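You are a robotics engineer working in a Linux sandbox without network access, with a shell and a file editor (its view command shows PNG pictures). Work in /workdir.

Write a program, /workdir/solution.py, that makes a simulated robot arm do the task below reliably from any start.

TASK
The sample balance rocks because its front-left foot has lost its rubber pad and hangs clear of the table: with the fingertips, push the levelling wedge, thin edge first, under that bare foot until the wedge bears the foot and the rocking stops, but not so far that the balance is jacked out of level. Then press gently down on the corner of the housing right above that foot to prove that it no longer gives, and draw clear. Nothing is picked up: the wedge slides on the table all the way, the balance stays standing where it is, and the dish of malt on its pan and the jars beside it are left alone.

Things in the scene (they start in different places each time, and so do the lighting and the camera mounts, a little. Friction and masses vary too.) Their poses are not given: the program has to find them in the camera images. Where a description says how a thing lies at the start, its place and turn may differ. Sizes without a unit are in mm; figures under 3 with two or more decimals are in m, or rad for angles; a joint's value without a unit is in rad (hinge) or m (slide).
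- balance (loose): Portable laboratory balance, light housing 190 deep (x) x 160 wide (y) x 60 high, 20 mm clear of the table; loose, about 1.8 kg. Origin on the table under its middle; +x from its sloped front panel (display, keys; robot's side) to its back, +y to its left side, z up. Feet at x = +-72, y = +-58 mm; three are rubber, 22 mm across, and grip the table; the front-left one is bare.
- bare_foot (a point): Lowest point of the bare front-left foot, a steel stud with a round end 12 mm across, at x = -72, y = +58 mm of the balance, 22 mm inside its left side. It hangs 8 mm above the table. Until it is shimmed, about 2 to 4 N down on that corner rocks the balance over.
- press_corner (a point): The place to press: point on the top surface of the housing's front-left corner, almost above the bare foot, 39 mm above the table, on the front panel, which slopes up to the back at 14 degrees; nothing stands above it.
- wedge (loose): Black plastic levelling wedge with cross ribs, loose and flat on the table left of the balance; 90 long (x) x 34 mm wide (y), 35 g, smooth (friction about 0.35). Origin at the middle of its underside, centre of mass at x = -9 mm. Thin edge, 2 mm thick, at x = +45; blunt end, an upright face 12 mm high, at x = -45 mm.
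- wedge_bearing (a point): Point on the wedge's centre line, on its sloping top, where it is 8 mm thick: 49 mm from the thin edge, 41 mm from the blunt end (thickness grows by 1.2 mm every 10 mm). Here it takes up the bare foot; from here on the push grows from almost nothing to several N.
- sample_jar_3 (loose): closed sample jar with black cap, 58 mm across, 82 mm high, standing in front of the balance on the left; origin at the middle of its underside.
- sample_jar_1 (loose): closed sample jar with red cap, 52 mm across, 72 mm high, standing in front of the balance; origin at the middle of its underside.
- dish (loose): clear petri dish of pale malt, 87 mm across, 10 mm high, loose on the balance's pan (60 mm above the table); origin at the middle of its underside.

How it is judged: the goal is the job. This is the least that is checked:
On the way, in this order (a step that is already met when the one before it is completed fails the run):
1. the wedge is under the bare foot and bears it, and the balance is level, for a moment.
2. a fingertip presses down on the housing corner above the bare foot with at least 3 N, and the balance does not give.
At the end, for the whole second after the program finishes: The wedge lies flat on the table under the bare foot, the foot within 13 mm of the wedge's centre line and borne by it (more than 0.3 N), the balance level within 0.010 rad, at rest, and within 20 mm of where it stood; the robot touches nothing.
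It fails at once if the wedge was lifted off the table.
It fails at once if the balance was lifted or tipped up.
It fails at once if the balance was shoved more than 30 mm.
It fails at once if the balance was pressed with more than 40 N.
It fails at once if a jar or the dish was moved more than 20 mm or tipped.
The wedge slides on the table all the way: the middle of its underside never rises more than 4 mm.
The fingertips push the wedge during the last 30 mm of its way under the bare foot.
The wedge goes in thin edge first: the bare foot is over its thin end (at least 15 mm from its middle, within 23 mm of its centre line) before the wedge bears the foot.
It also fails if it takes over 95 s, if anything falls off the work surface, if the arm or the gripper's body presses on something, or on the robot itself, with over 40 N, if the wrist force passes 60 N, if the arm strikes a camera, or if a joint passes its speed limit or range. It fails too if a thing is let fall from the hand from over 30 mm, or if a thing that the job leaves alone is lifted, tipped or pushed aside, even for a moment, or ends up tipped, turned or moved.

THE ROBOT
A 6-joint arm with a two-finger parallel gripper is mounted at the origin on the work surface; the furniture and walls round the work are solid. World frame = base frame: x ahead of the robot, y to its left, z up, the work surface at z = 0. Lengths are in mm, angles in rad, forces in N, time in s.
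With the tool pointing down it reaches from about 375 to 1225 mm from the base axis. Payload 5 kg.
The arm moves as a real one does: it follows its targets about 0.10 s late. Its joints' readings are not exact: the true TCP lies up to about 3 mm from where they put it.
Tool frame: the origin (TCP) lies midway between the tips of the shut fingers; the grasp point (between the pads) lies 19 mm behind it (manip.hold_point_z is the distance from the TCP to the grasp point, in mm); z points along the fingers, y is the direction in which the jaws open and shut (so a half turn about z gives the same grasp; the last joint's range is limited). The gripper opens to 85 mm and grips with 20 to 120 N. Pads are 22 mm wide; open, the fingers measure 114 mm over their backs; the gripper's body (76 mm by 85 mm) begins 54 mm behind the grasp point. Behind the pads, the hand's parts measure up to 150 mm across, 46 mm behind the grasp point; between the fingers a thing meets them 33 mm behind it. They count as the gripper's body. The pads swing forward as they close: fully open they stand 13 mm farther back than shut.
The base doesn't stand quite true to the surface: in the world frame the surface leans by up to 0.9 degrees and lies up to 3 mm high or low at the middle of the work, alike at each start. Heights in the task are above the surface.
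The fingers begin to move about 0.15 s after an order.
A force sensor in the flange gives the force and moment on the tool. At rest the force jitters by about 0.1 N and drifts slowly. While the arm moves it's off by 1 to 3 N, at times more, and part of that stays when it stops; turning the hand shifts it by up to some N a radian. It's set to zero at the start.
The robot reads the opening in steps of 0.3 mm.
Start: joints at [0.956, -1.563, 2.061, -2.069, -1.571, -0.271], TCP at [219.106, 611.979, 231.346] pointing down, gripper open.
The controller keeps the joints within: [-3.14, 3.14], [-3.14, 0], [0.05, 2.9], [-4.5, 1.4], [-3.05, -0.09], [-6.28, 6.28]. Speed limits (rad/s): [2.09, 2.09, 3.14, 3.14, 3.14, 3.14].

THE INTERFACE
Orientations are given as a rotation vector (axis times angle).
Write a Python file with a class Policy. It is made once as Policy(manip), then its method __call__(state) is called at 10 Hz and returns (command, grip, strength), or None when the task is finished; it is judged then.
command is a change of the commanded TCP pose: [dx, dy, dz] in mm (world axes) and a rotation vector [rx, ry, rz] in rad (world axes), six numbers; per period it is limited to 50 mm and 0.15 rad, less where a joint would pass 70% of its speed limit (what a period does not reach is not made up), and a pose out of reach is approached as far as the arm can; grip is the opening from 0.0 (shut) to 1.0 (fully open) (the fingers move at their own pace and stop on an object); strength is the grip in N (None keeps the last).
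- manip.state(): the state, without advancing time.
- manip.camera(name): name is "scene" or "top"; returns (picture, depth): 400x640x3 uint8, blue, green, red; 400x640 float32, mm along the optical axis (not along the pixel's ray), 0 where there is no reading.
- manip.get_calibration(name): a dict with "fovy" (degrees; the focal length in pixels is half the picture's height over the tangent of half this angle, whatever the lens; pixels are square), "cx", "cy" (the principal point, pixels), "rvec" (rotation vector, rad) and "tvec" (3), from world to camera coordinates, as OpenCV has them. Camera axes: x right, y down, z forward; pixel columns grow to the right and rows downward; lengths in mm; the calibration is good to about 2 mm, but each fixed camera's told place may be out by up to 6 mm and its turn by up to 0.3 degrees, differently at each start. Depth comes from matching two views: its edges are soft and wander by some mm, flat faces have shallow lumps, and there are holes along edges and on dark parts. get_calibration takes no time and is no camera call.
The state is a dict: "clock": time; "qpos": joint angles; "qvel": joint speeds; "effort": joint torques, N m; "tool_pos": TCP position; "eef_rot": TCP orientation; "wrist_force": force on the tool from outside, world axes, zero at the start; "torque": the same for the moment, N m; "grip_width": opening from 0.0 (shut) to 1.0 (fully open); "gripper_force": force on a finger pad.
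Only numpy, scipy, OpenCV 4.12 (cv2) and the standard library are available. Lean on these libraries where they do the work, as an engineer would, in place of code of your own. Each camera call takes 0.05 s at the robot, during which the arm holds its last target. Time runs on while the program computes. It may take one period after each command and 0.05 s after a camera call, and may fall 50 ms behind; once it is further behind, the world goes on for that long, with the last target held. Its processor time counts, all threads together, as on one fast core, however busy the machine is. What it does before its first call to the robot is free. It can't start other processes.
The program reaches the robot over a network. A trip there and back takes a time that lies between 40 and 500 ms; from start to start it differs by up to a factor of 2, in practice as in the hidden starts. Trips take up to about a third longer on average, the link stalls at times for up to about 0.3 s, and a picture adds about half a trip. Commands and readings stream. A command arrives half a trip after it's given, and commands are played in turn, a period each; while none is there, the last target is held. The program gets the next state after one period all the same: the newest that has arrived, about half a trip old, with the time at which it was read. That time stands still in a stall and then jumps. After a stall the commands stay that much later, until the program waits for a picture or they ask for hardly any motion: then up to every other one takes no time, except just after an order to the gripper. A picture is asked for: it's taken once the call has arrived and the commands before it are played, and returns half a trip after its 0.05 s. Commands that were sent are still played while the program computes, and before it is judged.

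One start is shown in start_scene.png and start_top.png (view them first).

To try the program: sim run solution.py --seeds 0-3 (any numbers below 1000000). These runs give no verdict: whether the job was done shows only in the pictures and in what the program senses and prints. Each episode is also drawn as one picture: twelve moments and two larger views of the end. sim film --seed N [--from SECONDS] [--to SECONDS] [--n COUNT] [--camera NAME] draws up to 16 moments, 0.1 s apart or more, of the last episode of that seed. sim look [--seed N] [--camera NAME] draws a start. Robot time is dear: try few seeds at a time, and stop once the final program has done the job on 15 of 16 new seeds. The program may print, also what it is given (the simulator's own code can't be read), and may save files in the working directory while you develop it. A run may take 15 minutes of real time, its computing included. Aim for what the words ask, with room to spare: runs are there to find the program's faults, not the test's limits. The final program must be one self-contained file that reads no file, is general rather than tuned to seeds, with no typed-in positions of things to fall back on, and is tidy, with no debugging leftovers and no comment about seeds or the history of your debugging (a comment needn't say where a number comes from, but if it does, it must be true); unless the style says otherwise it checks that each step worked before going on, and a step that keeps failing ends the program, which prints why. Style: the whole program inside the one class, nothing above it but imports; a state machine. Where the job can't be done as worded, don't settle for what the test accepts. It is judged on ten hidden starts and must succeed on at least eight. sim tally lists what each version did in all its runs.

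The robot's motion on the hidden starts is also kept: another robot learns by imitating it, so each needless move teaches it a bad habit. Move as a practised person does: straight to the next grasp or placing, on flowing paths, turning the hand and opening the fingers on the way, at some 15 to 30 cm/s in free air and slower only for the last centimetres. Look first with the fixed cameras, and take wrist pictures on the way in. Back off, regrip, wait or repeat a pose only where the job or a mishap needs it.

View /workdir/start_scene.png

View /workdir/start_top.png

```bash
cd /workdir; ls -la; sim --help; sim run --help; sim look --help; sim film --help; nproc; python3 -c "import cv2,scipy,numpy;print(cv2.__version__,scipy.__version__,numpy.__version__)"
```

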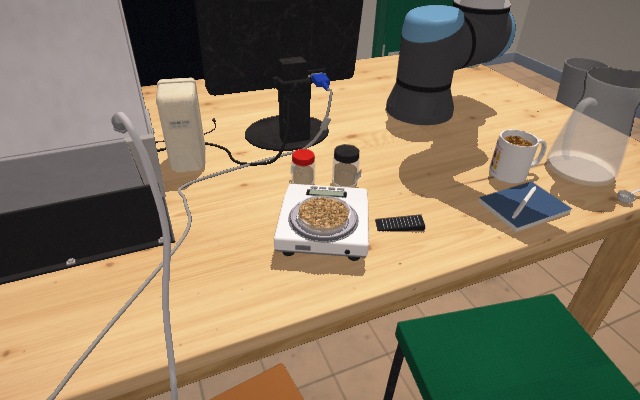

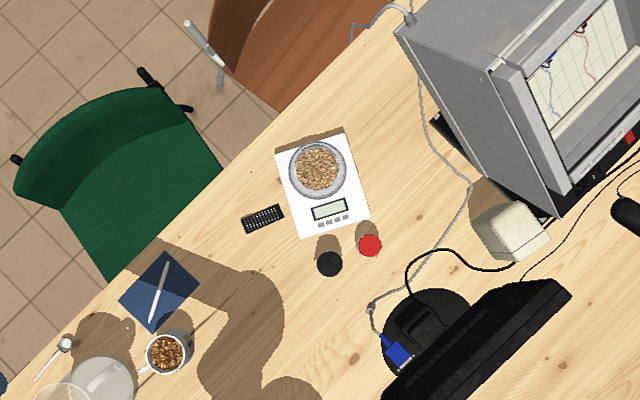

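```text
total 788
drwxr-xr-x  3 agent agent   4096 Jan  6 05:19 .
drwxr-xr-x 23 root  root    4096 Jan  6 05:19 ..
drwxr-xr-x  2 agent agent   4096 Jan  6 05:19 pics
-rw-r--r--  1 agent agent 354511 Jan  1  1970 start_scene.png
-rw-r--r--  1 agent agent 434972 Jan  1  1970 start_top.png
usage: sim [-h] {run,look,film,tally} ...

positional arguments:
  {run,look,film,tally}

options:
  -h, --help            show this help message and exit
usage: sim run [-h] [--seeds SEEDS] [--film] program

positional arguments:
  program

options:
  -h, --help     show this help message and exit
  --seeds SEEDS
  --film
usage: sim look [-h] [--seed SEED] [--camera CAMERA]

options:
  -h, --help       show this help message and exit
  --seed SEED
  --camera CAMERA
usage: sim film [-h] [--seed SEED] [--from START] [--to STOP] [--n N]
                [--camera CAMERA]

options:
  -h, --help       show this help message and exit
  --seed SEED
  --from START
  --to STOP
  --n N
  --camera CAMERA
4
4.12.0 1.16.1 2.3.5
```

```bash
cd /workdir; mkdir -p data; cat > cap.py <<'E'
import numpy as np, pickle, time, os
class Policy:
    def __init__(s, manip):
        s.m=manip
    def __call__(s, st):
        d={'st':st}
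        for c in ('top','scene'):
            d[c]=s.m.camera(c); d[c+'_cal']=s.m.get_calibration(c)
            print(s.m.state()['clock'])
        d['top2']=s.m.camera('top')
        n=len(os.listdir('data'))
        pickle.dump(d,open('data/c%d.pkl'%n,'wb'))
        print(n,st,d['top_cal'],d['scene_cal'],[a for a in dir(s.m) if a[0]!='_'],s.m.hold_point_z)
        return None
E
sim run cap.py --seeds 0-5; ls data pics
```

```text
seed 0: ran (1.72 s)
  peaks (forces smoothed over 0.04 s; joint_speed as a share of its limit): {'wrist_N': 0.02, 'joint_speed': 0.0}
  printed:
    0.1
    0.2417
    3 {'clock': 0.0, 'qpos': array([ 0.95599677, -1.56330147,  2.06120609, -2.06879877, -1.57080018,
           -0.27100858]), 'qvel': array([ 9.82502525e-04, -7.99658374e-04, -1.98229679e-03, -1.16394364e-03,
           -1.74520106e-03,  6.67259486e-05]), 'effort': array([ 6.20105132e-01, -4.31712153e+01, -4.11403761e+01, -4.13799957e+00,
           -2.35279622e-03,  1.88695202e-02]), 'tool_pos': array([219.10580807, 611.97504999, 231.34313628]), 'eef_rot': array([-2.56865670e+00, -1.80870771e+00, -1.46772988e-04]), 'wrist_force': array([0., 0., 0.]), 'torque': array([-5.94275916e-05, -8.36165200e-04,  5.05805025e-04]), 'gripper_force': 0.0, 'grip_width': 0.9998360655737705} {'fovy': 34.603150701743246, 'cx': 318.112125963152, 'cy': 202.63683777690827, 'rvec': array([ 2.19169231, -2.18608878,  0.05903608]), 'tvec': array([ -54.41744937,  562.08723668, 1347.47401366])} {'fovy': 49.28408694944549, 'cx': 318.52397695329097, 'cy': 191.62728795121666, 'rvec': array([ 1.40256286,  1.91944849, -1.03427317]), 'tvec': array([ 243.26303819, -213.95635217, 1290.49602841])} ['Unreachable', 'camera', 'get_calibration', 'hold_point_z', 'state'] 18.700000000000003
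seed 1: ran (1.92 s)
  peaks (forces smoothed over 0.04 s; joint_speed as a share of its limit): {'wrist_N': 0.02, 'joint_speed': 0.0}
  printed:
    0.1583
    0.3583
    0 {'clock': 0.0, 'qpos': array([ 0.95600076, -1.56329782,  2.06120053, -2.06880274, -1.57079906,
           -0.27099803]), 'qvel': array([-0.00057092,  0.00029539, -0.00165098, -0.00032252,  0.00257748,
            0.00202678]), 'effort': array([  0.63034371, -43.23312788, -41.11700816,  -4.1309879 ,
             0.04982071,   0.04395123]), 'tool_pos': array([219.10567552, 611.97975997, 231.3447818 ]), 'eef_rot': array([-2.56866015e+00, -1.80869753e+00, -1.54874515e-04]), 'wrist_force': array([0., 0., 0.]), 'torque': array([0.00969163, 0.00646071, 0.00365191]), 'gripper_force': 0.0, 'grip_width': 0.9998360655737705} {'fovy': 34.603150701743246, 'cx': 318.112125963152, 'cy': 202.63683777690827, 'rvec': array([ 2.18240043, -2.22506092,  0.03762555]), 'tvec': array([ -60.51493877,  529.86092442, 1356.04777266])} {'fovy': 49.28408694944549, 'cx': 318.52397695329097, 'cy': 191.62728795121666, 'rvec': array([ 1.39383672,  1.95974574, -0.9981794 ]), 'tvec': array([ 240.96417119, -261.39615532, 1300.7749947 ])} ['Unreachable', 'camera', 'get_calibration', 'hold_point_z', 'state'] 18.700000000000003
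seed 2: ran (1.92 s)
  peaks (forces smoothed over 0.04 s; joint_speed as a share of its limit): {'wrist_N': 0.02, 'joint_speed': 0.0}
  printed:
    0.15
    0.3583
    1 {'clock': 0.0, 'qpos': array([ 0.95600613, -1.56329768,  2.06120309, -2.06879914, -1.5708034 ,
           -0.27099483]), 'qvel': array([-0.00085105, -0.00110713,  0.00169578,  0.00058147,  0.00148901,
           -0.00158504]), 'effort': array([ 6.20274745e-01, -4.32747462e+01, -4.11422213e+01, -4.13894080e+00,
            1.93134870e-03, -3.40262165e-02]), 'tool_pos': array([219.10198728, 611.97818472, 231.34266938]), 'eef_rot': array([-2.56866326e+00, -1.80870389e+00, -1.47842043e-04]), 'wrist_force': array([0., 0., 0.]), 'torque': array([-0.00014878,  0.00140798,  0.00106175]), 'gripper_force': 0.0, 'grip_width': 0.9998360655737705} {'fovy': 34.603150701743246, 'cx': 318.112125963152, 'cy': 202.63683777690827, 'rvec': array([ 2.15490501, -2.21983064,  0.05082399]), 'tvec': array([ -49.13776323,  548.16292467, 1373.97575431])} {'fovy': 49.28408694944549, 'cx': 318.52397695329097, 'cy': 191.62728795121666, 'rvec': array([ 1.3745646 ,  1.96802136, -1.00010147]), 'tvec': array([ 262.45477131, -232.96187129, 1282.59261704])} ['Unreachable', 'camera', 'get_calibration', 'hold_point_z', 'state'] 18.700000000000003
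seed 3: ran (1.72 s)
  peaks (forces smoothed over 0.04 s; joint_speed as a share of its limit): {'wrist_N': 0.02, 'joint_speed': 0.0}
  printed:
    0.1167
    0.25
    2 {'clock': 0.0, 'qpos': array([ 0.95600226, -1.5632984 ,  2.06119911, -2.0687996 , -1.57079369,
           -0.27100013]), 'qvel': array([-0.00122099,  0.00102178,  0.00051311,  0.00102863, -0.00031591,
           -0.00105751]), 'effort': array([ 5.80758006e-01, -4.33446692e+01, -4.11528580e+01, -4.08597108e+00,
            2.42112380e-02, -6.78699718e-03]), 'tool_pos': array([219.10340326, 611.98086971, 231.34565022]), 'eef_rot': array([-2.56865307e+00, -1.80869947e+00, -1.50347399e-04]), 'wrist_force': array([0., 0., 0.]), 'torque': array([-0.00762968,  0.00119502,  0.0058163 ]), 'gripper_force': 0.0, 'grip_width': 0.9998360655737705} {'fovy': 34.603150701743246, 'cx': 318.112125963152, 'cy': 202.63683777690827, 'rvec': array([ 2.18148719, -2.20928721,  0.03630304]), 'tvec': array([ -59.49656491,  542.4202207 , 1376.13970753])} {'fovy': 49.28408694944549, 'cx': 318.52397695329097, 'cy': 191.62728795121666, 'rvec': array([ 1.37894683,  1.94116763, -0.9965599 ]), 'tvec': array([ 227.83936835, -221.75150308, 1303.25778738])} ['Unreachable', 'camera', 'get_calibration', 'hold_point_z', 'state'] 18.700000000000003
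seed 4: ran (1.73 s)
  peaks (forces smoothed over 0.04 s; joint_speed as a share of its limit): {'wrist_N': 0.02, 'joint_speed': 0.0}
  printed:
    0.1167
    0.2583
    5 {'clock': 0.0, 'qpos': array([ 0.9560017 , -1.56329765,  2.06120197, -2.0687964 , -1.57079823,
           -0.2710004 ]), 'qvel': array([-0.00038633,  0.00043134, -0.00037167, -0.00123173, -0.00090895,
            0.00060108]), 'effort': array([ 6.12040755e-01, -4.33113794e+01, -4.11530695e+01, -4.12021743e+00,
           -4.02929303e-02, -2.58528941e-02]), 'tool_pos': array([219.10338011, 611.97794808, 231.34302049]), 'eef_rot': array([-2.56865869e+00, -1.80870287e+00, -1.42672186e-04]), 'wrist_force': array([0., 0., 0.]), 'torque': array([ 0.00135345, -0.00253139,  0.01184569]), 'gripper_force': 0.0, 'grip_width': 0.9998360655737705} {'fovy': 34.603150701743246, 'cx': 318.112125963152, 'cy': 202.63683777690827, 'rvec': array([ 2.15427914, -2.22656084,  0.06812244]), 'tvec': array([ -56.42758474,  568.83698473, 1337.76671863])} {'fovy': 49.28408694944549, 'cx': 318.52397695329097, 'cy': 191.62728795121666, 'rvec': array([ 1.37004313,  1.98898327, -1.0028625 ]), 'tvec': array([ 267.78800817, -244.30949363, 1303.91757858])} ['Unreachable', 'camera', 'get_calibration', 'hold_point_z', 'state'] 18.700000000000003
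seed 5: ran (1.88 s)
  peaks (forces smoothed over 0.04 s; joint_speed as a share of its limit): {'wrist_N': 0.02, 'joint_speed': 0.0}
  printed:
    0.1417
    0.3417
    4 {'clock': 0.0, 'qpos': array([ 0.95600256, -1.56330188,  2.06120093, -2.06880568, -1.57079747,
           -0.27100541]), 'qvel': array([ 4.69591257e-04,  2.27017043e-03, -8.27889904e-04, -2.23398713e-03,
            8.20194051e-04,  3.14063616e-05]), 'effort': array([ 6.16710923e-01, -4.33979132e+01, -4.12003599e+01, -4.09845598e+00,
           -5.29649875e-02,  2.19649623e-02]), 'tool_pos': array([219.10443981, 611.98076447, 231.34742838]), 'eef_rot': array([-2.56864880e+00, -1.80870719e+00, -1.63797176e-04]), 'wrist_force': array([0., 0., 0.]), 'torque': array([-0.01140018, -0.00400957, -0.00097259]), 'gripper_force': 0.0, 'grip_width': 0.9998360655737705} {'fovy': 34.603150701743246, 'cx': 318.112125963152, 'cy': 202.63683777690827, 'rvec': array([ 2.16349115, -2.20723827,  0.06993828]), 'tvec': array([ -57.75541715,  552.35824093, 1365.99460259])} {'fovy': 49.28408694944549, 'cx': 318.52397695329097, 'cy': 191.62728795121666, 'rvec': array([ 1.37957564,  1.94718702, -1.04066379]), 'tvec': array([ 250.49419135, -222.62293608, 1298.131657  ])} ['Unreachable', 'camera', 'get_calibration', 'hold_point_z', 'state'] 18.700000000000003
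6 run
data:
c0.pkl
c1.pkl
c2.pkl
c3.pkl
c4.pkl
c5.pkl

pics:
```

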